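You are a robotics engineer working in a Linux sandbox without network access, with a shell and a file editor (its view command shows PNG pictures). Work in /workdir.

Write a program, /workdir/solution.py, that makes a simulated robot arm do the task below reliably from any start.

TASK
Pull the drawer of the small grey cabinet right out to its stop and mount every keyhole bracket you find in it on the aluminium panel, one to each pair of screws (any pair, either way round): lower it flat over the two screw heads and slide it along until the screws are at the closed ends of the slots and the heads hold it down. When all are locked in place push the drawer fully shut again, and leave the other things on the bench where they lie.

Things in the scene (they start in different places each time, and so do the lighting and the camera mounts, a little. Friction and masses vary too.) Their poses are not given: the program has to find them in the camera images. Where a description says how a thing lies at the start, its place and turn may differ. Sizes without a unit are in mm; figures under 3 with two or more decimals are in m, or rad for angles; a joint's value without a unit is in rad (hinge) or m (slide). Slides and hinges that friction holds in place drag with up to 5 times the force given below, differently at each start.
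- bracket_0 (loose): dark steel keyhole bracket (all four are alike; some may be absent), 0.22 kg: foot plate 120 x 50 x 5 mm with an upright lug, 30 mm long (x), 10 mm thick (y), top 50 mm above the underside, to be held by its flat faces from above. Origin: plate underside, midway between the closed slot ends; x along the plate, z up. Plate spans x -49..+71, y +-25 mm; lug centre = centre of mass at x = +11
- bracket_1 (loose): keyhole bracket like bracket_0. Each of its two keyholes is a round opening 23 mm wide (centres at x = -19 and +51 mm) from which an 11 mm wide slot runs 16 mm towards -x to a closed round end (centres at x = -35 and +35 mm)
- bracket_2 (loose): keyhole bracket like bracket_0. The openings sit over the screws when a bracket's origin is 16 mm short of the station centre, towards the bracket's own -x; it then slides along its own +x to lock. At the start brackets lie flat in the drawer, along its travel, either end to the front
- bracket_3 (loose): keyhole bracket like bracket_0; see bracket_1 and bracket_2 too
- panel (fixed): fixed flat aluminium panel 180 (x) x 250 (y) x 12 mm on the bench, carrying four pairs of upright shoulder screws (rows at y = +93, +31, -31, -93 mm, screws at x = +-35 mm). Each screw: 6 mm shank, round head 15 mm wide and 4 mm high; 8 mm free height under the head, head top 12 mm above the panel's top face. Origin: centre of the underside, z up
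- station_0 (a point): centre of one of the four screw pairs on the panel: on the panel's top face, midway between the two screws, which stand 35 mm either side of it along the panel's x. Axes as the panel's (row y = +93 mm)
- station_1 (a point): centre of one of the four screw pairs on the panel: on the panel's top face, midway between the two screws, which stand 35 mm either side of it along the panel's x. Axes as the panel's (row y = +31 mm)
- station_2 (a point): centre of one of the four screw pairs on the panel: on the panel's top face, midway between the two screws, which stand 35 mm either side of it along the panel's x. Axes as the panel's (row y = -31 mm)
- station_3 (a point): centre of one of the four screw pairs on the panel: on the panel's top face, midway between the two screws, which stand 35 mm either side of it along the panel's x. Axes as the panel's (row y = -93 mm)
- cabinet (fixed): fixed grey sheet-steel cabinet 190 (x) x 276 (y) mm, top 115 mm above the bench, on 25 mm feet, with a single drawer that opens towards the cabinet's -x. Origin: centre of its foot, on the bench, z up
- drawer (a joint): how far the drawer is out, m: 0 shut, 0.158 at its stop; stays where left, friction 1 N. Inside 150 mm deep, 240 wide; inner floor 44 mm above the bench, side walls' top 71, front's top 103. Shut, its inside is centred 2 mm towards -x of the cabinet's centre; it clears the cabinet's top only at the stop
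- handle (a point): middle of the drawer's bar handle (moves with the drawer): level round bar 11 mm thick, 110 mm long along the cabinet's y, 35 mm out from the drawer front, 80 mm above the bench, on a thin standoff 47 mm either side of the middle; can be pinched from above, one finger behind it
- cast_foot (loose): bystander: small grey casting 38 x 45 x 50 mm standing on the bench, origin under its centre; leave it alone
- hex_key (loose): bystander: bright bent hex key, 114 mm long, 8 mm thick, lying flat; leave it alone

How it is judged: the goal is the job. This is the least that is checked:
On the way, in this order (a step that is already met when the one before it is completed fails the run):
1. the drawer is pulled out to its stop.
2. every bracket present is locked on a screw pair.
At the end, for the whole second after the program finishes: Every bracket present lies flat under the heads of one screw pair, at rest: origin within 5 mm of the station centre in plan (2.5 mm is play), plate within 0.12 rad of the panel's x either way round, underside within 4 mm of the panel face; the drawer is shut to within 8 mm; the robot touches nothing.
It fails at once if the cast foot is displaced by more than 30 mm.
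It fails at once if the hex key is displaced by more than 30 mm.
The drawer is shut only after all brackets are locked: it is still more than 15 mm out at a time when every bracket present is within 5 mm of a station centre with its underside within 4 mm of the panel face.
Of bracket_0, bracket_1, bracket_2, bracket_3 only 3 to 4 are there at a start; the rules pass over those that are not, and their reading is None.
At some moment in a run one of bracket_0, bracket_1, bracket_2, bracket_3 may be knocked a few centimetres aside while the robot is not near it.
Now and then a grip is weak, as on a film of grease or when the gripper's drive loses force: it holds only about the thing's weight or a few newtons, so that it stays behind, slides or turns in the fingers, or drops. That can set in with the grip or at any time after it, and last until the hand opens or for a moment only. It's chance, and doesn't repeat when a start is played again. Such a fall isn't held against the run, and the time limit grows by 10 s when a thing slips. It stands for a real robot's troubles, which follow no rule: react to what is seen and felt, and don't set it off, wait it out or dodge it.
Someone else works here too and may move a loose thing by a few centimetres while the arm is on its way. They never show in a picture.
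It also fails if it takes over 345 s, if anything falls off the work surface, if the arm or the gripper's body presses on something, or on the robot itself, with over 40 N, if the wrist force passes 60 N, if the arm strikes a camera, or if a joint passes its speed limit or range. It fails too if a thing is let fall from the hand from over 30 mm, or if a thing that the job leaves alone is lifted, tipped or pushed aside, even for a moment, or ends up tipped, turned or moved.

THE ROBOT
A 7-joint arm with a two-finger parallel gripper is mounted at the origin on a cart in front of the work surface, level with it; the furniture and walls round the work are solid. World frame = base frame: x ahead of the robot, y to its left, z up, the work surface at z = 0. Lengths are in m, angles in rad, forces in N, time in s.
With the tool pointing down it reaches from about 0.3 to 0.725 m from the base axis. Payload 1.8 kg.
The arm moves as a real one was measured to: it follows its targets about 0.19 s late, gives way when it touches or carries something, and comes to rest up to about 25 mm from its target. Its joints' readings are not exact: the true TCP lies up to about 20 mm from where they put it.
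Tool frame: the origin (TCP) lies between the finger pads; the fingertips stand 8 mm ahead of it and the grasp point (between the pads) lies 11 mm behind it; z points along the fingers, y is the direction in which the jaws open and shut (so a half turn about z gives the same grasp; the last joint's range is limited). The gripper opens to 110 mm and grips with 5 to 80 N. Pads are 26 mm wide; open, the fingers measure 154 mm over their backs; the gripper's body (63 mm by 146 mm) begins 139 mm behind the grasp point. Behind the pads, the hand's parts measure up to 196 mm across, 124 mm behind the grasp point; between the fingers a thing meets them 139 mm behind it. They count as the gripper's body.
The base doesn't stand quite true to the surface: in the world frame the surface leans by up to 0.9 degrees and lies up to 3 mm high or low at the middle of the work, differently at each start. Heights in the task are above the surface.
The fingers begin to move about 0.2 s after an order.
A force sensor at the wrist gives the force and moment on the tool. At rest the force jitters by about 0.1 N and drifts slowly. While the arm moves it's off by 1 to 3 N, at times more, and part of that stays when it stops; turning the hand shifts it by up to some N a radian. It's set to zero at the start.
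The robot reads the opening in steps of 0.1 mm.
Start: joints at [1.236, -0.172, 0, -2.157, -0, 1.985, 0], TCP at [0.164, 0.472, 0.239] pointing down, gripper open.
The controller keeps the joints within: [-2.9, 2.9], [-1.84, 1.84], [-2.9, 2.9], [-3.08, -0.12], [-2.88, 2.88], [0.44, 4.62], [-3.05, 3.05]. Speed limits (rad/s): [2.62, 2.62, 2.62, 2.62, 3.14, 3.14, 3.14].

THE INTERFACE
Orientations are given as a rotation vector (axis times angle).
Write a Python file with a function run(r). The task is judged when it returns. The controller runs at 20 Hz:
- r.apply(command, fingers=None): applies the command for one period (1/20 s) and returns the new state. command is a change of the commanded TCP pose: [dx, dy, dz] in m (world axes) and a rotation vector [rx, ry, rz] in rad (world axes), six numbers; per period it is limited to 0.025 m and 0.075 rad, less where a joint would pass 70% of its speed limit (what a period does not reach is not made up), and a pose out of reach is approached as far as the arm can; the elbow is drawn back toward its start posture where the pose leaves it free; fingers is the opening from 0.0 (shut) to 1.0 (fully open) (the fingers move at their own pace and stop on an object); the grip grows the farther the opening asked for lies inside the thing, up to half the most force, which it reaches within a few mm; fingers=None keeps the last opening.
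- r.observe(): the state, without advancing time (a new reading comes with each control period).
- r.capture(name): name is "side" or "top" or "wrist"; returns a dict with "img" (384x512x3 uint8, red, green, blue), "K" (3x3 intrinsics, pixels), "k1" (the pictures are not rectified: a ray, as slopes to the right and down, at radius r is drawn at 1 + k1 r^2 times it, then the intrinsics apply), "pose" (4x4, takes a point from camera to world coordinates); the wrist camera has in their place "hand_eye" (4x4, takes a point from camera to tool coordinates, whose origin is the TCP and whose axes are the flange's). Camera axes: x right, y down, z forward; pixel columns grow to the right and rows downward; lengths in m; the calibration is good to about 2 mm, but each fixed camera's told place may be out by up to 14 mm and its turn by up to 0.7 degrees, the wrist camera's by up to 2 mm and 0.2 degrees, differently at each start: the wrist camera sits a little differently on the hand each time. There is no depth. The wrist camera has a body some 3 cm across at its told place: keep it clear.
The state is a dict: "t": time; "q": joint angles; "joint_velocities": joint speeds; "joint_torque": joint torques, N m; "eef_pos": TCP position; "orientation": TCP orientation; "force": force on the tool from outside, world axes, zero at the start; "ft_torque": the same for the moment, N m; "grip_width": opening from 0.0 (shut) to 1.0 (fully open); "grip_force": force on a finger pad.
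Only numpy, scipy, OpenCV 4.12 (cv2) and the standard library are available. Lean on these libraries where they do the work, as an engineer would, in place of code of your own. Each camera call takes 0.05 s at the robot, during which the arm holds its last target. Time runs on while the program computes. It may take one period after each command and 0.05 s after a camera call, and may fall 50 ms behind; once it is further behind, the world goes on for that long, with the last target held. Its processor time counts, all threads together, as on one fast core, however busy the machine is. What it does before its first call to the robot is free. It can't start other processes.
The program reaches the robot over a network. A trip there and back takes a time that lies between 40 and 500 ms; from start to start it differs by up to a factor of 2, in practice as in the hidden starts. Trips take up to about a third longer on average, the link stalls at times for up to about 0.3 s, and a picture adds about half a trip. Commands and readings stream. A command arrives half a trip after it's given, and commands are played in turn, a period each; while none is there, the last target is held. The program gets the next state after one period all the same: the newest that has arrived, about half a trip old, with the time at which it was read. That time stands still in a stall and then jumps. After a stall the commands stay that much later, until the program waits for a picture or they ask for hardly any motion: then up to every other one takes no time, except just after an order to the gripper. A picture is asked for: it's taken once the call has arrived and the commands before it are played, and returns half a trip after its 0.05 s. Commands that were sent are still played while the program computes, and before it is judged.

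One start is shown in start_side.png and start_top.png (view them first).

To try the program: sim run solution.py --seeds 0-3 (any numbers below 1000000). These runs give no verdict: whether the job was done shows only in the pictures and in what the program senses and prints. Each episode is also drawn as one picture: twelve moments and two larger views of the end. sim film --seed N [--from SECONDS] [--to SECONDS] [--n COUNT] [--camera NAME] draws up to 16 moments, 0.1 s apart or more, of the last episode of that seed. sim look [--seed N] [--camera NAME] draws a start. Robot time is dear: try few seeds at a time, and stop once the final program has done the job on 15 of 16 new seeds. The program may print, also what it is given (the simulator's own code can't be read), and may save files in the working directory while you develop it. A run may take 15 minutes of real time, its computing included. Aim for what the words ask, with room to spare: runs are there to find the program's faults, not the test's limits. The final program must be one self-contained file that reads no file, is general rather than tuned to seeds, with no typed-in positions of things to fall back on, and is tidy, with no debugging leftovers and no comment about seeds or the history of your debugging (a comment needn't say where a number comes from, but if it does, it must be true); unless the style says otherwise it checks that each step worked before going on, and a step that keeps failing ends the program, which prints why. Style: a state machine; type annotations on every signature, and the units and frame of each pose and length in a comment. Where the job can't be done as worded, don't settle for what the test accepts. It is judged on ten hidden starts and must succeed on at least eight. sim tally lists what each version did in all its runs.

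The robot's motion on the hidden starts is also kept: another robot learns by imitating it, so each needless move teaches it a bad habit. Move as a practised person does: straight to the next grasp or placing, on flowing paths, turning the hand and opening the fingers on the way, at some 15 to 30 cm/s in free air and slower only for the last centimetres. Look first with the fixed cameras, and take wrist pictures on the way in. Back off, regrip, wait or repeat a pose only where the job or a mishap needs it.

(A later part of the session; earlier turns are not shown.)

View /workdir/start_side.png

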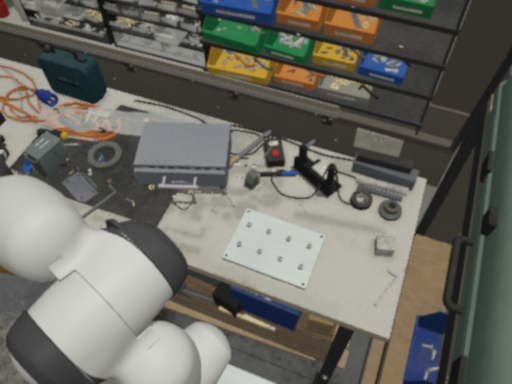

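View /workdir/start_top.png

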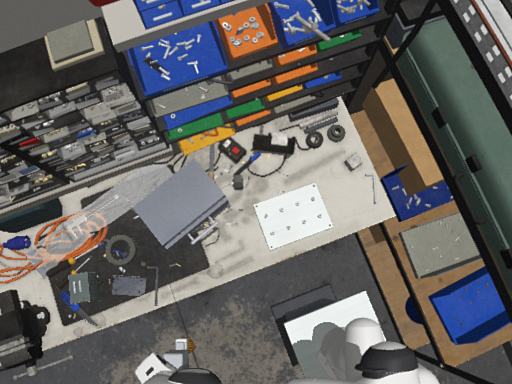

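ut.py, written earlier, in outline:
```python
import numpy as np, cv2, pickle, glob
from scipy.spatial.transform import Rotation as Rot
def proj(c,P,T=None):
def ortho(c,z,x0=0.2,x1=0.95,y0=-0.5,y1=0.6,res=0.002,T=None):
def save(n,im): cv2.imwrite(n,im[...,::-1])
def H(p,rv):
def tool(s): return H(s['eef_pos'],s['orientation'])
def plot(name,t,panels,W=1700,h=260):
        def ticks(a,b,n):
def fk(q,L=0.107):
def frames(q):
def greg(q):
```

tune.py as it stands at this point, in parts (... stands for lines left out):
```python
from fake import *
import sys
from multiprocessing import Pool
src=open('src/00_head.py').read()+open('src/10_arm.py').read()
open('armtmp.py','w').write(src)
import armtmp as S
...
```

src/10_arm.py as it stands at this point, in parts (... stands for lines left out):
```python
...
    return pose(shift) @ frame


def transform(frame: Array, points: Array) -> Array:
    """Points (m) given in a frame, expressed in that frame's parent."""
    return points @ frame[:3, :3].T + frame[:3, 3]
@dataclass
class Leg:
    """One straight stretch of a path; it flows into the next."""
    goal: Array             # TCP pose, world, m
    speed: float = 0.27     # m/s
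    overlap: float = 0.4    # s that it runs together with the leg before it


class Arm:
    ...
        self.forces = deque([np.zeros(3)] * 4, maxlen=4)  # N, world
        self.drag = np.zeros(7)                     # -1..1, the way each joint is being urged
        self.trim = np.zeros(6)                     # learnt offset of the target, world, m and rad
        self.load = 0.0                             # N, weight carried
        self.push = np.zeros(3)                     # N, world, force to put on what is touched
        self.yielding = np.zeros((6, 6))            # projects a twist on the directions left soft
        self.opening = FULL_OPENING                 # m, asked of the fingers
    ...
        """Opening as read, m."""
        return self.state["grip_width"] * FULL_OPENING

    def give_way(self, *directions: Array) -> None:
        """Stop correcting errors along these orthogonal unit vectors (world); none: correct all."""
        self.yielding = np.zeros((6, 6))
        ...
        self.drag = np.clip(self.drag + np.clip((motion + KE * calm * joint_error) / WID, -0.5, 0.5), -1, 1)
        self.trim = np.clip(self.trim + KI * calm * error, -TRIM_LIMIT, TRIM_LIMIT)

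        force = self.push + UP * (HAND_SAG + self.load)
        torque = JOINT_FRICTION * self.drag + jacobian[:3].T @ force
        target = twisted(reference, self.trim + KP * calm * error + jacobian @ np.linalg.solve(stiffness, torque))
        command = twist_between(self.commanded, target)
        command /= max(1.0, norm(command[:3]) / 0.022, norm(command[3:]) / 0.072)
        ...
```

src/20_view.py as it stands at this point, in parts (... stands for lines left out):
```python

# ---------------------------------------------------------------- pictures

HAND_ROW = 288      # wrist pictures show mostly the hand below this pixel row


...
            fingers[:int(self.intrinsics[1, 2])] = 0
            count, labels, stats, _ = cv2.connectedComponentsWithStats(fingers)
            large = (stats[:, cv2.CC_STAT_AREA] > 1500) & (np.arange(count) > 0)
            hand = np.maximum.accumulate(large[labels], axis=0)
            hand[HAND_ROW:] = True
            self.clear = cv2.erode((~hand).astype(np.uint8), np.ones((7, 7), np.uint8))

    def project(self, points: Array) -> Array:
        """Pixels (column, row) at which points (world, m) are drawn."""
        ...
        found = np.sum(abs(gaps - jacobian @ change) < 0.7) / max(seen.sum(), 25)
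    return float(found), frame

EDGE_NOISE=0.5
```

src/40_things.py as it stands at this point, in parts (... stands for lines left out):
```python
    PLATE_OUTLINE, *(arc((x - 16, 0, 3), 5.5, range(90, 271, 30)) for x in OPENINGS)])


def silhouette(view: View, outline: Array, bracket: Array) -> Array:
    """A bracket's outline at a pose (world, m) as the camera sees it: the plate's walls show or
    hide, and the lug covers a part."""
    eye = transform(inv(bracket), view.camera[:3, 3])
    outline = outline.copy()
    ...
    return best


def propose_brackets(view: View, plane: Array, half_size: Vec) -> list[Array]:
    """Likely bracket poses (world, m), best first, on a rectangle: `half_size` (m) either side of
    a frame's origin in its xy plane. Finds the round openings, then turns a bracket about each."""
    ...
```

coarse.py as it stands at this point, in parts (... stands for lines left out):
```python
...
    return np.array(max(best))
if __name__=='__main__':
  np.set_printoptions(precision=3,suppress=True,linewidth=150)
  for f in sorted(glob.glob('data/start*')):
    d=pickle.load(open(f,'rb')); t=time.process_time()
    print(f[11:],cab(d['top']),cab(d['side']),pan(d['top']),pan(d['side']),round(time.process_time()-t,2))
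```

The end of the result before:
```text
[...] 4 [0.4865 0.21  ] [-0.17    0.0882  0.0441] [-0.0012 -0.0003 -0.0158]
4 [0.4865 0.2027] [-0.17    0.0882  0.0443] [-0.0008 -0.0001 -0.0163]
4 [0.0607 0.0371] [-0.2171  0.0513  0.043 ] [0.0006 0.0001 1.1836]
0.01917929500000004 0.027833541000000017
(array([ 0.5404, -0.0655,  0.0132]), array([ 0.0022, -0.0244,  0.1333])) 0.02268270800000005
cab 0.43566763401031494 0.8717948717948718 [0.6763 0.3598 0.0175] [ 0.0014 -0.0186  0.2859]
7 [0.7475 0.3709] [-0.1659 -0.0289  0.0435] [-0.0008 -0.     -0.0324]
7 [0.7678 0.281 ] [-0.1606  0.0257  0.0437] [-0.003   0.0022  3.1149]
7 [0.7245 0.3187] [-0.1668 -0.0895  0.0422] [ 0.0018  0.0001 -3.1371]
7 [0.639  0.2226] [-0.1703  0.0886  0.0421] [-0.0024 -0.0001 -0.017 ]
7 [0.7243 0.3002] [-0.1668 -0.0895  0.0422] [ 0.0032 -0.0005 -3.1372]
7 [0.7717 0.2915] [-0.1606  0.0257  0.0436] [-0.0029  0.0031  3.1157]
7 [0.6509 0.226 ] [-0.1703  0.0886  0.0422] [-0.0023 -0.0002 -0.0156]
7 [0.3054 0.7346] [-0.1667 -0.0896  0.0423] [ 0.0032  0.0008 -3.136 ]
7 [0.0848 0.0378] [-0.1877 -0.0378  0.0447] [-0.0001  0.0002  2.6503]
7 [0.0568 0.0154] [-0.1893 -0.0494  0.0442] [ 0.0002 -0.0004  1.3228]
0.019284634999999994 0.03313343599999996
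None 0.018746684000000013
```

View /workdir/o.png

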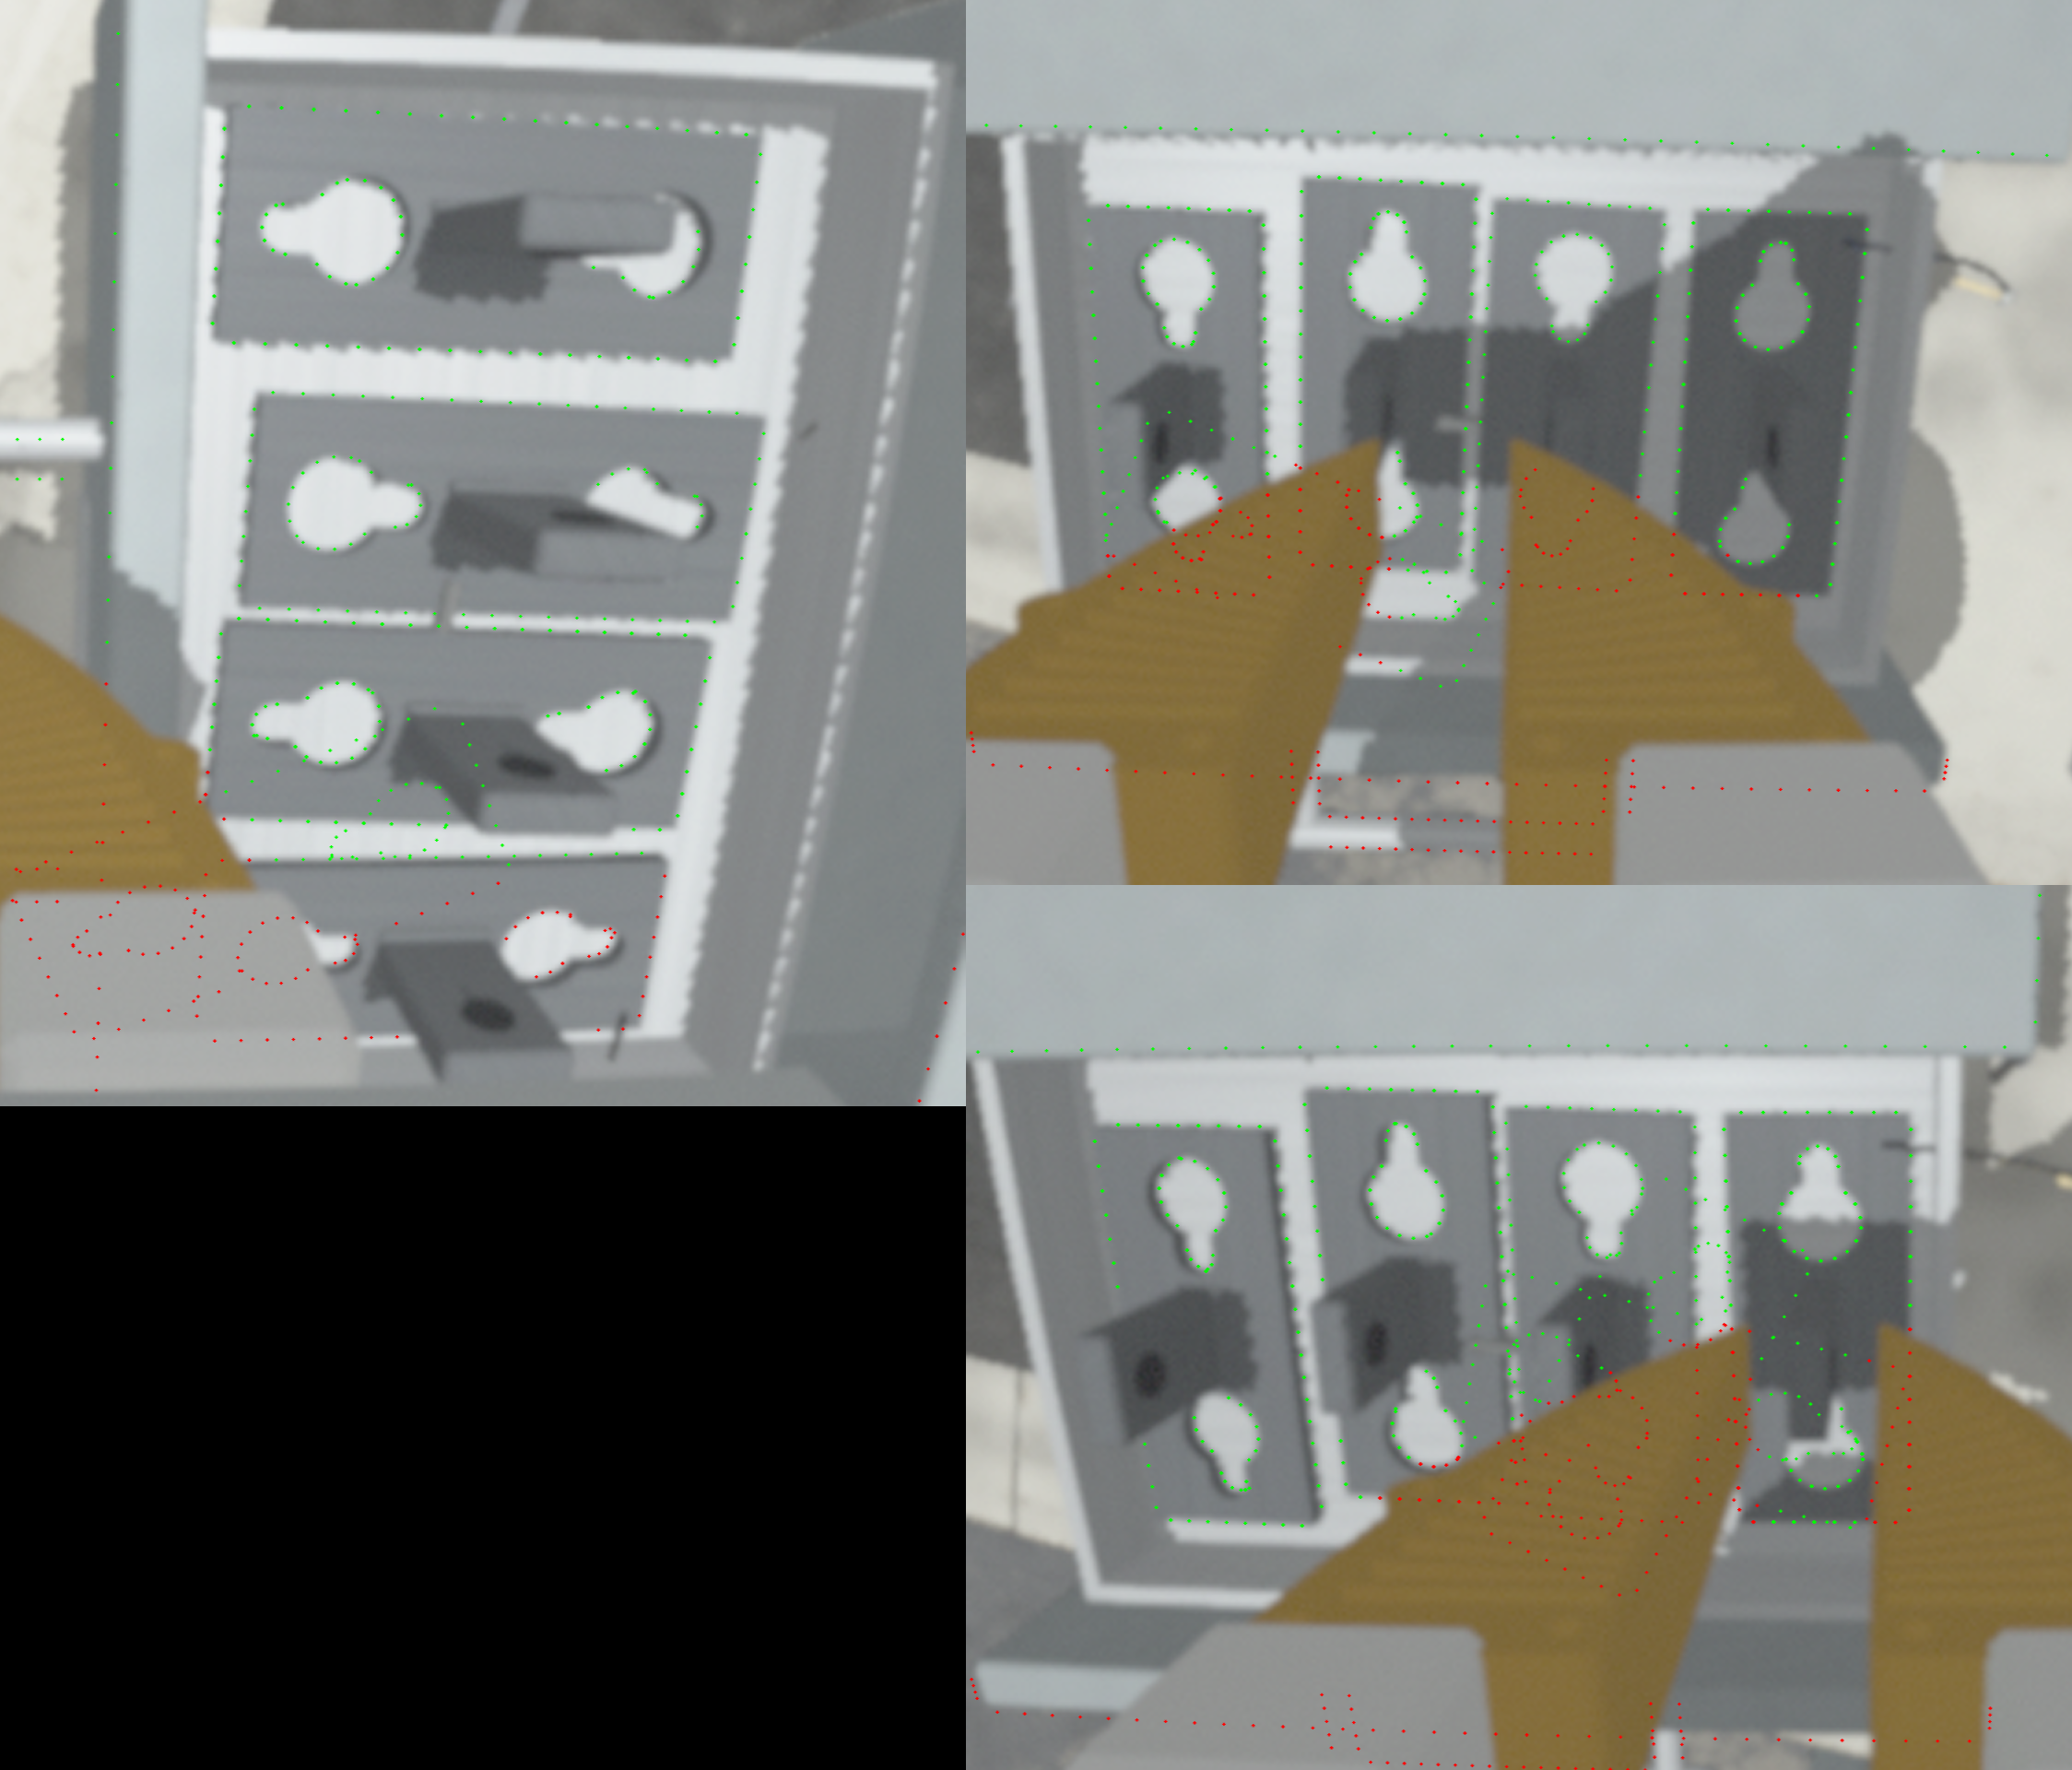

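```bash
cd /workdir; cat > src/00_head.py <<'E'
"""Open the cabinet's drawer, lock each keyhole bracket from it on the panel, and shut the drawer.

Poses are 4x4 matrices. Lengths are in m unless a comment says mm, angles in rad, forces in N.
"World" is the base frame as the joint readings give it. Those are a little out, so each thing is
measured again with the wrist camera from close by, where their error cancels.
"""
from __future__ import annotations

from collections import Counter, deque
from dataclasses import dataclass
from enum import Enum, auto
from operator import itemgetter
from typing import Any, Callable, Sequence

import cv2
import numpy as np
from numpy.linalg import inv, norm
from scipy.interpolate import make_interp_spline
from scipy.ndimage import convolve1d
from scipy.optimize import least_squares
from scipy.spatial import cKDTree
from scipy.spatial.transform import Rotation

Array = np.ndarray
Vec = Sequence[float] | np.ndarray
UP = np.array([0.0, 0.0, 1.0])


E
python3 - <<'E'
s=open('src/10_arm.py').read()
s=s.replace("LEVER = ","""TRIM_LIMIT = np.array([0.012] * 3 + [0.04] * 3)                  # m and rad, world
CRUISE, TURN_SPEED = 0.27, 1.2                                   # m/s, rad/s
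LEVER = """)
s=s.replace("""    goal: Array             # TCP pose, world, m
    speed: float = 0.27     # m/s
    overlap: float = 0.4    # s that it runs together with the leg before it
""","""    goal: Array                     # TCP pose, world, m
    speed: float = CRUISE           # m/s
    push: Vec = (0.0, 0.0, 0.0)     # N, world: force put on what is held or touched by its end
""")
s=s.replace("        self.load = 0.0                             # N, weight carried\n","")
s=s.replace("force to put on what is touched","force put on what is held or touched")
s=s.replace("""        force = self.push + UP * (HAND_SAG + self.load)
        torque = JOINT_FRICTION * self.drag + jacobian[:3].T @ force
""","""        torque = JOINT_FRICTION * self.drag + jacobian[:3].T @ (self.push + UP * HAND_SAG)
""")
s=s.replace("DEAD","0.0005").replace("KE *","0.25 *").replace("WID","0.002").replace("KI *","0.05 *").replace(" + KP * calm * error","")
s=s.replace("""    def give_way(""","""    @property
    def speed(self) -> float:
        \"\"\"Speed of the TCP as read, m/s, with its turning counted in.\"\"\"
        return float(norm(LEVER * (kinematics(self.state["q"])[1] @ self.state["joint_velocities"])))

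    def give_way(""")
s=s[:s.index("    def move(")]+'''    def move(self, *legs: Leg, until: Callable[[], bool] | None = None) -> bool:
        """Follow the legs as one path with rounded corners. False if `until` cut it short."""
        start = self.reference
        knots, times = [np.r_[np.zeros(6), self.push]], [0.0]
        for leg in legs:
            knots.append(np.r_[twist_between(start, leg.goal), leg.push])
            change = knots[-1] - knots[-2]
            times.append(times[-1] + max(norm(change[:3]) / leg.speed, norm(change[3:6]) / TURN_SPEED, 1e-3))
        fastest = np.max(norm(np.diff(knots, axis=0)[:, :3], axis=1) / np.maximum(np.diff(times), 0.2))
        half = round((0.15 + 0.7 * fastest) / PERIOD)       # periods spent on half a change of speed
        ticks = np.arange(1 - half, np.ceil(times[-1] / PERIOD) + half) * PERIOD
        window = np.hanning(2 * half + 1)
        path = make_interp_spline(times, knots, k=1)(np.clip(ticks, 0, times[-1]))
        for point in convolve1d(path, window / window.sum(), axis=0, mode="nearest")[1:]:
            self.push = point[6:]
            self.step(twisted(start, point[:6]))
            if until and until():
                return False
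        return True

    def hold(self, seconds: float, until: Callable[[], bool]) -> bool:
        """Keep the reference until a condition is met. False if that takes longer than this."""
        for _ in range(round(seconds / PERIOD)):
            if until():
                return True
            self.step(self.reference)
        return until()

    def ease_off(self) -> None:
        """Stop pressing on whatever is in the way."""
        self.move(Leg(shifted(self.reference, self.tcp[:3, 3] - self.reference[:3, 3])))
        self.trim = np.zeros(6)

    def look(self) -> View:
        """Take a wrist picture as the arm slows, so that picture and reading belong together."""
        def slow() -> bool:
            return self.speed < 0.035

        self.step(self.reference)
        self.step(self.reference)
        self.hold(1.0, slow)
        shot = self.robot.capture("wrist")
        self.state = self.robot.observe()
        self.history.extend([self.reference] * 6)
        return View(shot, self.tcp @ shot["hand_eye"])

'''
open('src/10_arm.py','w').write(s)
s=open('src/20_view.py').read()
s=s.replace("\nEDGE_NOISE=0.5\n","").replace("HAND_ROW = 288      # wrist pictures show mostly the hand below this pixel row","MOUNT_ROW, BODY_ROW = 282, 330  # pixel rows of wrist pictures where the finger mounts and the hand's body begin\nEDGE_NOISE = 0.5                # pixels")
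s=s.replace("""            hand = np.maximum.accumulate(large[labels], axis=0)
            hand[HAND_ROW:] = True
            self.clear = cv2.erode((~hand).astype(np.uint8), np.ones((7, 7), np.uint8))
""","""            hand = np.maximum.accumulate(large[labels], axis=0).astype(np.uint8)
            hand[MOUNT_ROW:] = cv2.dilate(hand[MOUNT_ROW:], np.ones((1, 71), np.uint8))
            hand[BODY_ROW:] = 1
            self.clear = cv2.erode(1 - hand, np.ones((7, 7), np.uint8))
""")
open('src/20_view.py','w').write(s)
s=open('src/40_things.py').read()
s=s[:s.index("def propose_brackets")]+'''def round_openings(view: View, plane: Array, half_size: Vec) -> Array:
    """Centres (world, m) of what look like keyhole openings, best first, on a rectangle that
    reaches `half_size` (m) either side of a frame's origin in its xy plane."""
    cell = 0.0015                                           # m
    xs, ys = np.meshgrid(*(np.arange(-half, half, cell) for half in half_size))
    points = transform(plane, np.dstack([xs, ys, 0 * xs + 0.003]))
    pixels = view.project(points)
    plan = np.log(sample(view.grey, pixels) + 8)
    dx, dy = cv2.Sobel(plan, -1, 1, 0, scale=1 / 8), cv2.Sobel(plan, -1, 0, 1, scale=1 / 8)
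    weight = view.sees(pixels) / (cv2.magnitude(dx, dy) + 0.03)
    u, v = np.meshgrid(*[np.arange(-10, 11) * cell] * 2)
    ring = np.exp(-((np.hypot(u, v) - 0.011) / 0.0015) ** 2)
    ring /= -0.011 * ring.sum()
    roundness = cv2.filter2D(dx * weight, -1, ring * u) + cv2.filter2D(dy * weight, -1, ring * v)
    peaks = (roundness == cv2.dilate(roundness, np.ones((13, 13)))) & (roundness > 0.3)
    return points[peaks][np.argsort(-roundness[peaks])[:14]]


def distinct(fits: list[tuple[float, Array]]) -> list[Array]:
    """The poses (world, m) of the convincing fits, best first, each bracket once."""
    kept: list[Array] = []
    for score, bracket in sorted(fits, key=itemgetter(0), reverse=True):
        if score > CONVINCING and all(apart(bracket, other) > 0.04 for other in kept):
            kept.append(bracket)
    return kept


def flat_brackets(view: View, plane: Array, half_size: Vec) -> list[tuple[float, Array]]:
    """Scores and poses (world, m) of brackets lying flat on a rectangle as in `round_openings`."""
    fits = []
    for centre in round_openings(view, plane, half_size):
        frames = shifted(plane, centre - plane[:3, 3]) @ ABOUT_AN_OPENING
        scores = match(view, BRACKET_OUTLINE[::2], frames)
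        if scores.max() > 0.2:
            guess = frames[scores.argmax()]
            fits.append(fit_bracket(view, (guess, guess @ HALF_TURN), LYING_FLAT))
    return fits


def askew_brackets(view: View, plane: Array, half_size: Vec, known: list[Array]) -> list[tuple[float, Array]]:
    """As `flat_brackets`, for ones that lie tilted, above or below the plane, away from `known` poses."""
    fits = []
    eye = view.camera[:3, 3]
    centres = [centre for centre in round_openings(view, plane, half_size)
               if not any(hides(view, bracket, centre) for bracket in known)]
    for centre in centres[:6]:
        ray = (centre - eye) / (centre - eye)[2]
        places = np.array([pose(centre + rise * ray) for rise in (-0.02, 0.01, 0.04)])
        frames = (places[:, None, None] @ TILTS[:, None] @ ABOUT_AN_OPENING[::2]).reshape(-1, 4, 4)
        scores = match(view, BRACKET_OUTLINE[::2], frames)
        if scores.max() > 0.3:
            rough = fit_bracket(view, frames[np.argsort(-scores)[:10]], LYING_ANYHOW)[1]
            fits.append(fit_bracket(view, (rough, rough @ HALF_TURN), LYING_ANYHOW))
    return fits


def hides(view: View, bracket: Array, point: Array) -> bool:
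    """Whether a point (world, m) is drawn within the plate of a bracket at a pose (world, m)."""
    corners = view.project(transform(bracket, PLATE_CORNERS)).astype(np.float32)
    return cv2.pointPolygonTest(corners, view.project(point).tolist(), False) > 0


def held_bracket(view: View, expected: Array) -> tuple[float, Array]:
    """Score and pose (world, m) of the bracket in the fingers, where it may have slid or swung."""
    firm = fit_bracket(view, [expected], (0.003, 0.002, 0.001, 0.004, 0.006, 0.01))
    frames = expected @ SLIPS
    scores = match(view, BRACKET_OUTLINE[::2], frames)
    slipped = fit_bracket(view, frames[np.argsort(-scores)[:3]], (0.004, 0.002, 0.005, 0.004, 0.1, 0.01))
    return slipped if slipped[0] > firm[0] + 0.12 else firm
'''
s=s.replace("\n\ndef silhouette",'''PLATE_CORNERS = np.array([[60, 25, 3], [-60, 25, 3], [-60, -25, 3], [60, -25, 3]]) / 1000   # m
CONVINCING = 0.33                                           # least score of a real bracket
# How far a guess may be out along and about the bracket's axes, m and rad.
LYING_FLAT, LYING_ANYHOW = (0.005, 0.005, 0.003, 0.006, 0.006, 0.1), (0.01, 0.01, 0.015, 0.15, 0.15, 0.15)
# Trial poses (m): turns about an opening's centre, tilts about the same point, and slips in the fingers.
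ABOUT_AN_OPENING = np.array([pose(rotvec=UP * yaw) @ pose((-x / 1000, 0, -0.003))
                             for x in OPENINGS for yaw in np.radians(range(0, 360, 4))])
TILTS = np.array([np.eye(4)] + [pose(rotvec=(tilt * np.cos(way), tilt * np.sin(way), 0))
                                for tilt, count in ((0.3, 6), (0.55, 12))
                                for way in np.arange(count) * 2 * np.pi / count])
SLIPS = np.array([pose((0, 0, 0.034), (0, swing, 0)) @ pose((along, 0, -0.034 - down))
                  for swing in np.linspace(-0.6, 0.6, 11) for along in np.linspace(-0.01, 0.01, 11)
                  for down in np.linspace(-0.005, 0.03, 8)])


def silhouette''',1)
open('src/40_things.py','w').write(s)
s=open('src/10_arm.py').read()
s=s.replace("def transform(",'''def apart(one: Array, other: Array) -> float:
    """Distance in plan (m) between the origins of two poses in the world."""
    return float(norm(one[:2, 3] - other[:2, 3]))


def transform(''')
open('src/10_arm.py','w').write(s)
E
cat > src/30_cab.py <<'E'


# ---------------------------------------------------------------- first look, with the fixed cameras

BENCH_CORNERS = np.array([[0.3, -0.65], [0.92, 0.65]])      # m, world: the stretch that is searched


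def plan_of(view: View, height: float, cell: float) -> Array:
    """Log colours of the level plane at a height (m, world) on a grid of `cell` (m); x runs across."""
    xs, ys = np.meshgrid(*(np.arange(low, high, cell) for low, high in BENCH_CORNERS.T))
    return np.log(sample(view.image, view.project(np.dstack([xs, ys, 0 * xs + height]))) + 10)


def beside(plan: Array, x: float, y: float, cell: float) -> Array:
    """For each cell of a plan, the value x and y (m, the plan's axes) away from it."""
    return np.roll(plan, (-round(y / cell), -round(x / cell)), (0, 1))


def best_placing(plans: list[Array], cell: float, rate: Callable[[Array, float], Array]) -> tuple[float, list[Array]]:
    """Turn the cameras' plans through half a circle and find the place that `rate` likes best in
    all of them. Gives its score and the pose (world, m) according to each camera."""
    middle = np.array(plans[0].shape[1::-1]) / 2
    slack = round(0.022 / cell)                             # cells that a camera may be out by
    best: tuple[float, list[Array]] = (-np.inf, [])
    for yaw in np.arange(-np.pi / 2, np.pi / 2, 0.05):
        turn = pose(rotvec=UP * yaw)[:2, :2]
        size = (2 * abs(turn.T) @ middle).astype(int)
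        warp = np.c_[turn, middle - turn @ size / 2]
        ratings = [rate(cv2.warpAffine(plan, warp, size.tolist(), flags=cv2.INTER_LINEAR | cv2.WARP_INVERSE_MAP), yaw)
                   for plan in plans]
        together = np.mean([cv2.dilate(rating, np.ones((2 * slack + 1,) * 2, np.uint8)) for rating in ratings], 0)
        _, score, _, place = cv2.minMaxLoc(together)
        if score > best[0]:
            near = cv2.rectangle(np.zeros(together.shape, np.uint8), np.subtract(place, slack), np.add(place, slack), 1, -1)
            places = [BENCH_CORNERS[0] + cell * warp @ [*cv2.minMaxLoc(rating, near)[3], 1] for rating in ratings]
            best = (score, [pose([*xy, 0], UP * yaw) for xy in places])
    return best


def spot_cabinet(views: list[View]) -> tuple[float, list[Array]]:
    """Find the cabinet's top, a plain rectangle with sharp edges; result as from `best_placing`."""
    cell, plans = 0.005, []                                 # m
    for view in views:
        plan = plan_of(view, 0.115, cell)
        dx, dy = cv2.Sobel(plan, -1, 1, 0, scale=1 / 8), cv2.Sobel(plan, -1, 0, 1, scale=1 / 8)
        xx, yy, xy = (dx * dx).sum(2), (dy * dy).sum(2), (dx * dy).sum(2)
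        plans.append(np.dstack([xx - yy, 2 * xy, xx + yy]) / (xx + yy + 0.001)[..., None])

    def rate(plan: Array, yaw: float) -> Array:
        facing = plan[..., 0] * float(np.cos(2 * yaw)) + plan[..., 1] * float(np.sin(2 * yaw))
        ends, sides = cv2.blur(facing, (1, 55)), -cv2.blur(facing, (35, 1))
        edges = sum(beside(ends, x, 0, cell) + beside(sides, 0.005, y, cell) for x, y in ((-0.085, -0.138), (0.095, 0.137)))
        return edges / 4 - 2 * cv2.blur(plan[..., 2], (29, 49))

    return best_placing(plans, cell, rate)


def spot_panel(views: list[View]) -> tuple[float, list[Array]]:
    """Find the panel, eight spots on a plain ground; result as from `best_placing`."""
    cell, plans = 0.00388, []                               # m; the screws lie whole cells apart
    for view in views:
        plan = np.round(45 * plan_of(view, 0.018, cell).mean(2)).astype(np.uint8)
        spots = cv2.GaussianBlur(cv2.absdiff(plan, cv2.medianBlur(plan, 9)).astype(np.float32), (0, 0), 1.2)
        plans.append(spots / (spots + 2.2))

    def rate(plan: Array, _: float) -> Array:
        pairs = np.minimum(beside(plan, 0.035, 0, cell), beside(plan, -0.035, 0, cell))
        return sum(beside(pairs, 0, y, cell) for y in STATION_ROWS) / 4 - 1.5 * cv2.blur(plan, (41, 59))

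    return best_placing(plans, cell, rate)


# ---------------------------------------------------------------- cabinet
# In the cabinet's frame with the drawer shut; outlines in mm, the rest in m.

TRAVEL = 0.158
HANDLE = np.array([-0.136, 0.0, 0.080])
OPEN_FLOOR = np.array([-0.002 - TRAVEL, 0.0, 0.044])        # middle of the drawer's floor at its stop
DRAWER_HALF_SIZE = (0.085, 0.125)
TOP_OUTLINE = np.vstack([
    line((-85, -132, 115), (-85, 132, 115), (-1, 0, 0), -1),
    line((95, -132, 115), (95, 132, 115), (1, 0, 0), 0, 12),
    *(line((-80, s * 138, 115), (90, s * 138, 115), (0, s, 0), 0) for s in (-1, 1))])
FRONT_OUTLINE = np.vstack([
    line((-101, -130, 103), (-101, 130, 103), (-1, 0, 0), 0),
    *(line((-97, s * 135, 103), (-91, s * 135, 103), (0, s, 0), 0, 2) for s in (-1, 1)),
    *(line((-136 + s * 5.5, -40, 80), (-136 + s * 5.5, 40, 80), (s, 0, 0), 0, 5) for s in (-1, 1)),
    *(line((-126, y + s * 4, 80), (-108, y + s * 4, 80), (0, s, 0), 0, 5) for s in (-1, 1) for y in (-47, 47))])
SHUT_OUTLINE = np.vstack([TOP_OUTLINE, FRONT_OUTLINE])
OPEN_OUTLINE = TOP_OUTLINE * [1, 1, 1, 1, 1, 1, 0]          # the open drawer may look brighter or darker


def locate_cabinet(view: View, outline: Array, guess: Array, reach: float) -> Array | None:
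    """Cabinet pose (world, m) from a wrist picture, given a guess within `reach` (m) of it."""
    spread = (-1, 0, 1) if reach > 0.02 else (0,)
    guesses = [guess @ pose(UP * 0.012 * rise, UP * 0.04 * yaw) for rise in spread for yaw in spread]
    rough = search(view, outline, guesses, reach, 0.003)[1]
    found, cabinet = fit(view, outline, rough, (0.01, 0.01, reach / 5, 0.012, 0.012, 0.05), (5, 3, 2, 1.5))
    return cabinet if found > 0.45 else None

E
cat > src/50_job.py <<'E'


# ---------------------------------------------------------------- the job

POINTING_DOWN = pose(rotvec=(np.pi, 0, 0))      # tool frame in the frame of an upright thing
OPENING, WIDE_OPENING = 0.028, 0.044            # m, round the handle or a lug, and round a stray's lug
GRIP_HEIGHT = 0.023                             # m, TCP above the underside of a held bracket
LOOK_HEIGHT = 0.085                             # m, TCP above a bracket's underside for the last look
WEIGHT = 2.2                                    # N, of a bracket
LOCKED, ENTERED = 0.011, -0.005                 # m along a bracket's x, from a station's centre to its lug
TRIES = 4                                       # of one step, for one bracket
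TIME_LIMIT = 325.0                              # s


class State(Enum):
    SURVEY = auto()
    GRASP_HANDLE = auto()
    PULL = auto()
    APPROACH = auto()
    GRASP = auto()
    CARRY = auto()
    SEAT = auto()
    SLIDE = auto()
    RELEASE = auto()
    FIND = auto()
    SHUT = auto()
    DONE = auto()


class GiveUp(Exception):
    """A step keeps failing."""


class Job:
    """The state machine: each state's method does one step, checks it and names the next state."""

    def __init__(self, robot: Any) -> None:
        self.robot, self.arm = robot, Arm(robot)
        self.cabinet = self.panel = np.eye(4)   # poses, world, m; set by SURVEY
        self.panel_measured = False             # whether the wrist camera has seen it
        self.count = 3                          # brackets known to be there
        self.loose: list[Array] = []            # poses of the brackets waiting, world, m
        self.locked: dict[int, Array] = {}      # by station: bracket pose, panel frame, m
        self.target = np.eye(4)                 # pose of the bracket to grasp, world, m
        self.held = np.eye(4)                   # pose of the bracket in the fingers, tool frame, m
        self.station = 0                        # index into STATION_ROWS of where it goes
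        self.failures: Counter[str] = Counter()

    def run(self) -> None:
        steps: dict[State, Callable[[], State]] = {
            State.SURVEY: self.survey, State.GRASP_HANDLE: self.grasp_handle, State.PULL: self.pull,
            State.APPROACH: self.approach, State.GRASP: self.grasp, State.CARRY: self.carry,
            State.SEAT: self.seat, State.SLIDE: self.slide, State.RELEASE: self.release,
            State.FIND: self.find, State.SHUT: self.shut}
        state = State.SURVEY
        while state is not State.DONE:
            if self.arm.state["t"] > TIME_LIMIT:
                raise GiveUp(f"out of time in {state.name}")
            state = steps[state]()
        print(f"done: {len(self.locked)} brackets locked, drawer shut")

    def retry(self, trouble: str, state: State) -> State:
        """Note a failed step and go on with the given state, unless it keeps failing."""
        self.failures[trouble] += 1
        if self.failures[trouble] > TRIES:
            raise GiveUp(trouble)
        print(f"{self.arm.state['t']:.1f} s: {trouble}")
        return state

    # ------------------------------------------------ geometry

    def at_handle(self, out: float, above: float = 0.0, yaw: float = np.pi / 2) -> Array:
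        """TCP pose (world, m) `out` from and `above` the shut drawer's handle (m, cabinet axes)."""
        return self.cabinet @ pose(HANDLE + (-out, 0, above), UP * yaw) @ POINTING_DOWN

    def in_drawer(self, bracket: Array) -> bool:
        """Whether a bracket pose (world, m) is flat on the open drawer's floor."""
        local = inv(self.cabinet @ pose(OPEN_FLOOR)) @ bracket
        return bool(np.all(abs(local[:3, 3]) < (*DRAWER_HALF_SIZE, 0.008)) and local[2, 2] > 0.995)

    def on_screws(self, bracket: Array) -> tuple[int, float] | None:
        """If a bracket pose (world, m) is down over a pair of screws: the station, and how far (m)
        along its own x it is past being centred there."""
        local = inv(self.panel) @ bracket @ pose((-LOCKED, 0, 0))
        station = int(np.argmin(abs(local[1, 3] - np.array(STATION_ROWS))))
        x, y, z = local[:3, 3] - (0, STATION_ROWS[station], PANEL_TOP)
        along = x * np.sign(local[0, 0])
        fits = -0.022 < along < 0.006 and abs(y) < 0.005 and abs(z) < 0.005 and abs(local[0, 0]) > 0.992
        return (station, float(along)) if fits else None

    def at_station(self, along: float, above: float) -> Array:
        """TCP pose (world, m) that has the held bracket's lug `along` its own x from the station's
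        centre and its underside `above` the panel's face (m)."""
        place = self.panel @ pose((0, STATION_ROWS[self.station], PANEL_TOP + above))
        if self.held[0, 0] < 0:
            place = place @ HALF_TURN
        return place @ pose((along, 0, 0)) @ inv(self.held)

    def over(self, bracket: Array, height: float) -> Array:
        """TCP pose (world, m) at a height (m) on a bracket's z, with the camera away from the base."""
        heading = bracket[:2, 3] / norm(bracket[:2, 3]) + 0.2 * self.arm.reference[:2, 0]
        upright = bracket if bracket[:2, 0] @ heading > 0 else bracket @ HALF_TURN
        return upright @ pose(UP * height) @ POINTING_DOWN

    def route(self, goal: Array, hang: float, push: Vec = (0.0, 0.0, 0.0), aside: Vec = (0.0, 0.0, 0.0)) -> list[Leg]:
        """Legs of an arc to above a TCP pose (world, m) that keeps what hangs `hang` (m) below the
        TCP clear of the drawer and of the lugs. Its first, rising leg leans `aside` (m, world)."""
        start = shifted(self.arm.reference, aside)
        whole = twist_between(start, goal)
        shares = np.linspace(0, 1, 41)
        points = start[:3, 3] + np.outer(shares, whole[:3])
        by_drawer = abs(transform(inv(self.cabinet), points)[:, 1]) < 0.185
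        floor = hang + np.where(by_drawer, self.cabinet[2, 3] + 0.121, self.panel[2, 3] + 0.080)
        corners = [0, *(k + int(by_drawer[k + 1]) for k in np.flatnonzero(np.diff(by_drawer))), -1]
        if apart(start, goal) < 0.01:
            return [Leg(goal, 0.18, push)]
        return [Leg(shifted(twisted(start, whole * shares[k]), UP * max(0.0, floor[k] - points[k, 2])),
                    CRUISE if k else 0.2, push) for k in corners]

    # ------------------------------------------------ senses

    def bump_guard(self, newtons: float) -> Callable[[], bool]:
        """A test of whether the upward force has since changed by this much."""
        before = self.arm.force[2]

        def bumped() -> bool:
            return abs(self.arm.force[2] - before) > newtons

        return bumped

    def empty_handed(self) -> bool:
        return self.arm.width < 0.003

    def reach_in(self, *legs: Leg) -> bool:
        """Bring the fingers down along the legs. False if something is in their way."""
        arm, bumped = self.arm, self.bump_guard(7.0)

        def there() -> bool:
            return norm(arm.error(arm.reference)[:3]) < 0.005

        if arm.move(*legs, until=bumped) and arm.hold(0.9, there):
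            return True
        arm.ease_off()
        return False

    def pinch(self) -> bool:
        """Close the fingers. True if they stop on something as thick as the handle or a lug."""
        arm = self.arm
        widths: dict[float, float] = {}                     # m, by the time of the reading

        def stopped() -> bool:
            widths[arm.state["t"]] = arm.width
            recent = list(widths.values())[-3:]
            return arm.width < 0.016 and (arm.state["grip_force"] > 30 or np.ptp(recent) < 0.0003)

        arm.opening = 0.0
        return arm.hold(1.5, stopped) and not self.empty_handed()

    def see_panel(self, view: View) -> bool:
        """Measure the panel anew. False if too little of it shows."""
        panel = locate_panel(view, self.panel, 0.015 if self.panel_measured else 0.03)
        if panel is not None:
            self.panel, self.panel_measured = panel, True
        return panel is not None

    def see_drawer(self, view: View) -> None:
        """Take stock of the brackets that lie flat in the drawer."""
        inside = distinct(flat_brackets(view, self.cabinet @ pose(OPEN_FLOOR), DRAWER_HALF_SIZE))
        outside = [old for old in self.loose
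                   if not self.in_drawer(old) and all(apart(old, new) > 0.04 for new in inside)]
        self.loose = inside + outside
        self.count = min(4, max(self.count, len(inside) + len(self.locked)))

    def see_locked(self, view: View) -> None:
        """Check the mounted brackets; one that is not locked is to be done again."""
        for station, local in list(self.locked.items()):
            expected = self.panel @ local
            if view.sees(view.project(transform(expected, PLATE_OUTLINE[:, :3]))).mean() < 0.35:
                continue
            guess = search(view, PLATE_OUTLINE, [expected], 0.02, 0.002)[1]
            score, bracket = fit_bracket(view, (expected, guess), LYING_FLAT, PLATE_OUTLINE)
            del self.locked[station]
            if score > CONVINCING * 0.7:
                self.file(bracket)

    def see_strays(self, view: View) -> None:
        """Look for brackets anywhere near the hand, however they lie."""
        self.loose = [bracket for bracket in self.loose if self.in_drawer(bracket)]
        below = transform(inv(self.panel), view.camera[:3, 3]) * (1, 1, 0)
        known = self.loose + [self.panel @ local for local in self.locked.values()]
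        fits = askew_brackets(view, self.panel @ pose(below + UP * 0.025), (0.2, 0.3), known)
        for bracket in distinct(fits):
            if all(norm(bracket[:3, 3] - other[:3, 3]) > 0.025 for other in known):
                self.file(bracket)

    def file(self, bracket: Array) -> None:
        """Enter a bracket pose (world, m) as locked or as loose."""
        seat = self.on_screws(bracket)
        if seat and seat[1] > -0.002:
            self.locked[seat[0]] = inv(self.panel) @ bracket
        else:
            self.loose.append(bracket)

    # ------------------------------------------------ states

    def survey(self) -> State:
        shots = [self.robot.capture(name) for name in ("top", "side")]
        views = [View(shot, shot["pose"]) for shot in shots]
        (cabinet_score, cabinets), (panel_score, panels) = spot_cabinet(views), spot_panel(views)
        if min(cabinet_score, panel_score) < 0.2:
            return self.retry("the fixed cameras do not show the cabinet and the panel", State.SURVEY)
        self.cabinet, self.panel = (twisted(top, twist_between(top, side) / 2) for top, side in (cabinets, panels))
        return State.GRASP_HANDLE

    def grasp_handle(self) -> State:
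        arm = self.arm
        arm.opening = OPENING
        arm.move(Leg(self.at_handle(self.drawn, 0.075)))
        if not self.drawn:
            cabinet = locate_cabinet(arm.look(), SHUT_OUTLINE, self.cabinet, 0.045)
            if cabinet is None:
                return self.retry("the wrist camera does not show the cabinet", State.GRASP_HANDLE)
            # Much of what the first look was out by holds for the panel too.
            self.panel, self.cabinet = shifted(self.panel, cabinet[:3, 3] - self.cabinet[:3, 3]), cabinet
        if not self.reach_in(Leg(self.at_handle(self.drawn, 0.04), 0.15), Leg(self.at_handle(self.drawn, -0.005), 0.08)):
            return self.retry("the fingers do not get round the handle", State.GRASP_HANDLE)
        if not self.pinch():
            return self.retry("the handle is not between the fingers", State.GRASP_HANDLE)
        return State.PULL

    def pull(self) -> State:
        arm, outward = self.arm, -self.cabinet[:3, 0]
        shut_at, free = arm.tcp[:3, 3] - outward * self.drawn, arm.force    # m and N, world

        def at_stop() -> bool:
            self.drawn = float((arm.tcp[:3, 3] - shut_at) @ outward)
            return self.drawn > TRAVEL - 0.007 and arm.speed < 0.005 and (free - arm.force) @ outward > 6.5

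        arm.give_way(*np.eye(3))
        arm.move(Leg(self.at_handle(max(self.drawn, TRAVEL - 0.02), -0.005), 0.17, 4 * outward),
                 Leg(self.at_handle(TRAVEL, -0.005), 0.05, 7 * outward),
                 Leg(self.at_handle(TRAVEL + 0.003, -0.005), 0.015, 12 * outward))
        opened = arm.hold(1.5, at_stop) and not self.empty_handed()
        arm.opening = OPENING
        arm.move(Leg(self.at_handle(self.drawn, -0.005)))
        arm.give_way()
        if not opened:
            return self.retry("the drawer did not come out to its stop", State.GRASP_HANDLE)
        self.see_drawer(arm.look())
        return State.APPROACH

    def approach(self) -> State:
        arm = self.arm
        if len(self.locked) == len(STATION_ROWS) or (not self.loose and len(self.locked) >= self.count):
            return State.SHUT
        if not self.loose:
            return State.FIND
        # Strays come first, as they may be in the way; then the bracket nearest the panel.
        aim = self.loose[np.argmin([self.in_drawer(bracket) + apart(bracket, self.panel) for bracket in self.loose])]
        arm.opening = OPENING if self.in_drawer(aim) else WIDE_OPENING
        arm.move(*self.route(self.over(aim, LOOK_HEIGHT), 0.008))
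        view = arm.look()
        if self.in_drawer(aim):
            cabinet = locate_cabinet(view, OPEN_OUTLINE, self.cabinet, 0.012)
            self.cabinet = self.cabinet if cabinet is None else cabinet
            self.see_drawer(view)
        else:
            self.see_panel(view)
            self.see_strays(view)
        gaps = [apart(bracket, aim) for bracket in self.loose]
        if min(gaps, default=1.0) > 0.05:
            return self.retry("the bracket is not where it was", State.APPROACH)
        self.target = self.loose[np.argmin(gaps)]
        return State.GRASP

    def grasp(self) -> State:
        arm, bracket = self.arm, self.target
        if not self.reach_in(Leg(self.over(bracket, 0.072), 0.12), Leg(self.over(bracket, GRIP_HEIGHT), 0.1)):
            return self.retry("the fingers do not get round the lug", State.APPROACH)
        if not self.pinch():
            return self.retry("the lug is not between the fingers", State.APPROACH)
        self.loose = [other for other in self.loose if other is not bracket]
        # The pads square the lug up and centre it; its place and swing between them stay as they were.
        seen = inv(arm.tcp) @ bracket
        square = POINTING_DOWN if seen[0, 0] > 0 else POINTING_DOWN @ HALF_TURN
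        self.held = pose(seen[:3, 3] * (1, 0, 1), rotvec_of(seen @ inv(square)) * (0, 1, 0)) @ square
        seat = self.on_screws(bracket)
        if seat:
            self.station = seat[0]
            return State.SLIDE
        # Use the stations nearest the drawer, the farthest of them first.
        free = sorted((apart(self.panel @ pose((0, y, 0)), self.cabinet), k)
                      for k, y in enumerate(STATION_ROWS) if k not in self.locked)
        self.station = free[:max(1, self.count - len(self.locked))][-1][1]
        return State.CARRY

    def carry(self) -> State:
        arm, bumped = self.arm, self.bump_guard(10.0)

        def mishap() -> bool:
            return self.empty_handed() or bumped()

        aside = np.zeros(3)                                 # m, world
        if self.in_drawer(self.target):                     # rise midway between the drawer's front and the top
            aside = self.cabinet[:3, 0] * (OPEN_FLOOR[0] - 0.003 - (inv(self.cabinet) @ self.target)[0, 3])
        hover = self.at_station(ENTERED, HEAD_HEIGHT + (0.018 if self.panel_measured else 0.028))
        if arm.move(*self.route(hover, GRIP_HEIGHT, UP * WEIGHT, aside), Leg(hover, 0.14, UP * WEIGHT), until=mishap):
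            return State.SEAT
        if self.empty_handed():
            return self.retry("the bracket slipped out of the fingers", State.FIND)
        arm.ease_off()
        return self.retry("the bracket caught on something", State.CARRY)

    def seat(self) -> State:
        arm = self.arm
        view = arm.look()
        if self.empty_handed():
            return self.retry("the bracket slipped out of the fingers", State.FIND)
        if not self.see_panel(view):
            self.panel_measured = False
            arm.move(Leg(shifted(arm.reference, UP * 0.03 - self.panel[:3, 0] * 0.02), 0.15, UP * WEIGHT))
            return self.retry("the wrist camera does not show the screws", State.SEAT)
        score, bracket = held_bracket(view, arm.tcp @ self.held)
        if score > CONVINCING * 0.7:
            self.held = inv(arm.tcp) @ bracket
        down = self.at_station(ENTERED, 0.0)

        def seated() -> bool:
            return arm.tcp[2, 3] - down[2, 3] < 0.004

        arm.give_way(UP)
        arm.move(Leg(self.at_station(ENTERED, HEAD_HEIGHT + 0.010), 0.06, UP * WEIGHT),
                 Leg(self.at_station(ENTERED, 0.006), 0.04, UP * WEIGHT), Leg(down, 0.03, UP * -2.0))
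        if arm.hold(0.8, seated):
            return State.SLIDE
        arm.give_way()
        arm.move(Leg(self.at_station(ENTERED, HEAD_HEIGHT + 0.012), 0.08, UP * WEIGHT))
        return self.retry("the openings did not go over the screw heads", State.SEAT)

    def slide(self) -> State:
        arm, centred = self.arm, self.at_station(LOCKED, 0.0)
        forward = (centred @ self.held)[:3, 0]

        def home() -> bool:
            return (arm.tcp[:3, 3] - centred[:3, 3]) @ forward > 0.0 and arm.speed < 0.01

        arm.give_way(*np.eye(3))
        arm.move(Leg(self.at_station(LOCKED + 0.003, 0.0), 0.04, 4 * forward - 3 * UP))
        if not arm.hold(0.6, home):
            arm.move(Leg(arm.reference, push=10 * forward - 10 * UP))
            arm.hold(0.8, home)
        return State.RELEASE

    def release(self) -> State:
        arm = self.arm
        self.locked[self.station] = inv(self.panel) @ arm.tcp @ self.held
        arm.opening = OPENING
        arm.move(Leg(shifted(arm.reference, arm.tcp[:3, 3] - arm.reference[:3, 3])))
        arm.give_way()
        view = arm.look()
        self.see_panel(view)
        self.see_locked(view)
        if self.station not in self.locked:
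            return self.retry("the bracket is not locked", State.APPROACH)
        self.failures.clear()
        return State.APPROACH

    def find(self) -> State:
        raise GiveUp("lost")

    def shut(self) -> State:
        arm, inward = self.arm, self.cabinet[:3, 0]
        touching = 0.0185                                   # m from the TCP to the bar, as the fingers' edges push it
        arm.opening = OPENING
        start = self.at_handle(self.drawn + touching + 0.016, -0.012, 0.0)
        path = self.route(start, 0.008) if apart(arm.reference, start) > 0.04 else []
        arm.move(*path, Leg(start, 0.15), Leg(self.at_handle(self.drawn + touching - 0.005, -0.012, 0.0), 0.07, 2 * inward),
                 Leg(self.at_handle(touching + 0.02, -0.012, 0.0), 0.17, 4 * inward),
                 Leg(self.at_handle(touching - 0.002, -0.012, 0.0), 0.05, 10 * inward))

        def stopped() -> bool:
            return arm.speed < 0.005

        arm.give_way(inward)
        arm.hold(1.0, stopped)
        arm.move(Leg(self.at_handle(touching + 0.02, 0.0, 0.0), 0.15), Leg(self.at_handle(touching + 0.03, 0.05, 0.0), 0.18))
        arm.give_way()
        view = arm.look()
        cabinet = locate_cabinet(view, OPEN_OUTLINE, self.cabinet, 0.009)
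        self.cabinet = self.cabinet if cabinet is None else cabinet
        outs = np.arange(-0.004, TRAVEL, 0.001)             # m
        scores = match(view, FRONT_OUTLINE, np.array([self.cabinet @ pose((-out, 0, 0)) for out in outs]))
        self.drawn = float(outs[scores.argmax()])
        if self.drawn > 0.004:
            return self.retry("the drawer is not shut", State.SHUT)
        return State.DONE


def run(r: Any) -> None:
    cv2.setNumThreads(1)
    try:
        Job(r).run()
    except GiveUp as reason:
        print(f"gave up: {reason}")
E
sed -i 's/^        self.count = 3  /        self.drawn = 0.0                        # m that the drawer is out\n&/' src/50_job.py
cat > devtail.py <<'E'


# ---- dev harness (not part of the solution)
import pickle, time
np.set_printoptions(precision=1,suppress=True,linewidth=200)
class Rec:
    def __init__(s,r): s.r=r; s.log=[]; s.pics=[]; s.job=None; s.tag=''; s.hook=None
    def observe(s): return s.r.observe()
    def apply(s,c,f=None):
        if s.hook: f=s.hook(s,f)
        st=s.r.apply(c,f); a=s.job.arm
        s.log.append(dict(st,ref=a.reference,cmd=a.commanded,trim=a.trim,drag=a.drag,push=a.push,tag=s.tag)); return st
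    def capture(s,n):
        b=s.r.observe(); c=s.r.capture(n); j=s.job
        s.pics.append(dict(c,before=b,s=s.r.observe(),name=n,tag=s.tag,k=len(s.log),job={k:(v.copy() if hasattr(v,'copy') else v) for k,v in j.__dict__.items() if k not in('robot','arm') and not callable(v)})); return c
HOOK=None
def run(r0):
    cv2.setNumThreads(1); r=Rec(r0); j=r.job=Job(r); r.hook=HOOK; notes=[]
    hb=held_bracket
    def hb2(v,e):
        s,b=hb(v,e); d=inv(e)@b; notes.append('held %.2f %s %s'%(s,d[:3,3]*1e3,rotvec_of(d)*1e3)); return s,b
    globals()['held_bracket']=hb2
    def wrap(n):
        f=getattr(j,n)
        def g():
            r.tag=n; p0=j.panel; c0=j.cabinet; o=f(); a=j.arm
            if n=='grasp_handle': notes.append('cab moved %s'%(twist_between(c0,j.cabinet)*1e3))
            if n in('pull','shut'): print('%.1f'%a.state['t'],n,'drawn %.1f'%(j.drawn*1e3),'loose',len(j.loose),*notes); notes.clear()
            if n=='seat': notes.append('pan %s seat err %s'%(twist_between(p0,j.panel)[:3]*1e3,-twist_between(a.tcp,j.at_station(ENTERED,0))[:3]*1e3))
            if n=='release':
                print('%.1f'%a.state['t'],*notes); notes.clear()
                print('      locked',*['%d:%s'%(k,((L@pose((-LOCKED,0,0)))[:3,3]-(0,STATION_ROWS[k],PANEL_TOP))*(np.sign(L[0,0]),1,1)*1e3) for k,L in j.locked.items()],'loose',len(j.loose),'of',j.count)
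            return o
        setattr(j,n,g)
    for s in State:
        if hasattr(j,s.name.lower()): wrap(s.name.lower())
    try: j.run()
    except GiveUp as e: print('GAVE UP',e,*notes)
    finally:
        r.tag='end'; r.capture('top'); r.capture('side')
        name='data/run_%d.pkl'%int(abs(r.pics[0]['pose'][0,3])*1e7%1e6); pickle.dump((r.log,r.pics),open(name,'wb')); print(name)
E
cat src/*.py > solution.py; cat solution.py devtail.py > dev.py
cat > a6.py <<'E'
from ut import *
import solution as S,time
cv2.setNumThreads(1)
for f in sorted(glob.glob('data/start*')):
    d=pickle.load(open(f,'rb')); t=time.process_time(); V=[S.View(d[n],d[n]['pose']) for n in('top','side')]
    o=[fn(V) for fn in(S.spot_cabinet,S.spot_panel)]
    print(*[np.r_[s,P[0][:2,3],P[1][:2,3],S.rotvec_of(P[0])[2]].round(3) for s,P in o],round(time.process_time()-t,2))
E
OMP_NUM_THREADS=1 python3 a6.py
```

```text
[0.586 0.646 0.35  0.646 0.35  0.329] [ 0.538  0.543 -0.069  0.544 -0.062 -0.171] 0.36
[0.486 0.652 0.394 0.648 0.377 0.329] [ 0.577  0.523 -0.111  0.519 -0.122 -0.021] 0.3
[0.498 0.669 0.396 0.666 0.41  0.229] [ 0.586  0.557 -0.009  0.547  0.001  0.229] 0.3
[0.583 0.661 0.363 0.672 0.381 0.229] [ 0.527  0.596 -0.09   0.594 -0.078 -0.221] 0.31
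[0.464 0.689 0.364 0.663 0.377 0.329] [ 0.579  0.582 -0.041  0.554 -0.028  0.279] 0.32
[0.546 0.657 0.361 0.685 0.374 0.279] [ 0.562  0.498 -0.025  0.506 -0.01  -0.071] 0.31
[0.589 0.678 0.357 0.683 0.378 0.229] [ 0.564  0.517 -0.126  0.518 -0.113  0.229] 0.29
[0.501 0.673 0.361 0.651 0.365 0.279] [ 0.576  0.527 -0.062  0.506 -0.057  0.129] 0.28
[0.516 0.664 0.374 0.675 0.371 0.229] [ 0.557  0.531 -0.024  0.534 -0.028 -0.171] 0.28
[0.482 0.646 0.415 0.648 0.383 0.379] [ 0.535  0.54  -0.026  0.547 -0.057 -0.021] 0.27
[0.529 0.671 0.386 0.678 0.403 0.229] [ 0.588  0.57  -0.1    0.57  -0.097 -0.221] 0.29
[0.546 0.628 0.376 0.657 0.383 0.229] [ 0.494  0.476 -0.022  0.504 -0.019 -0.171] 0.29
```

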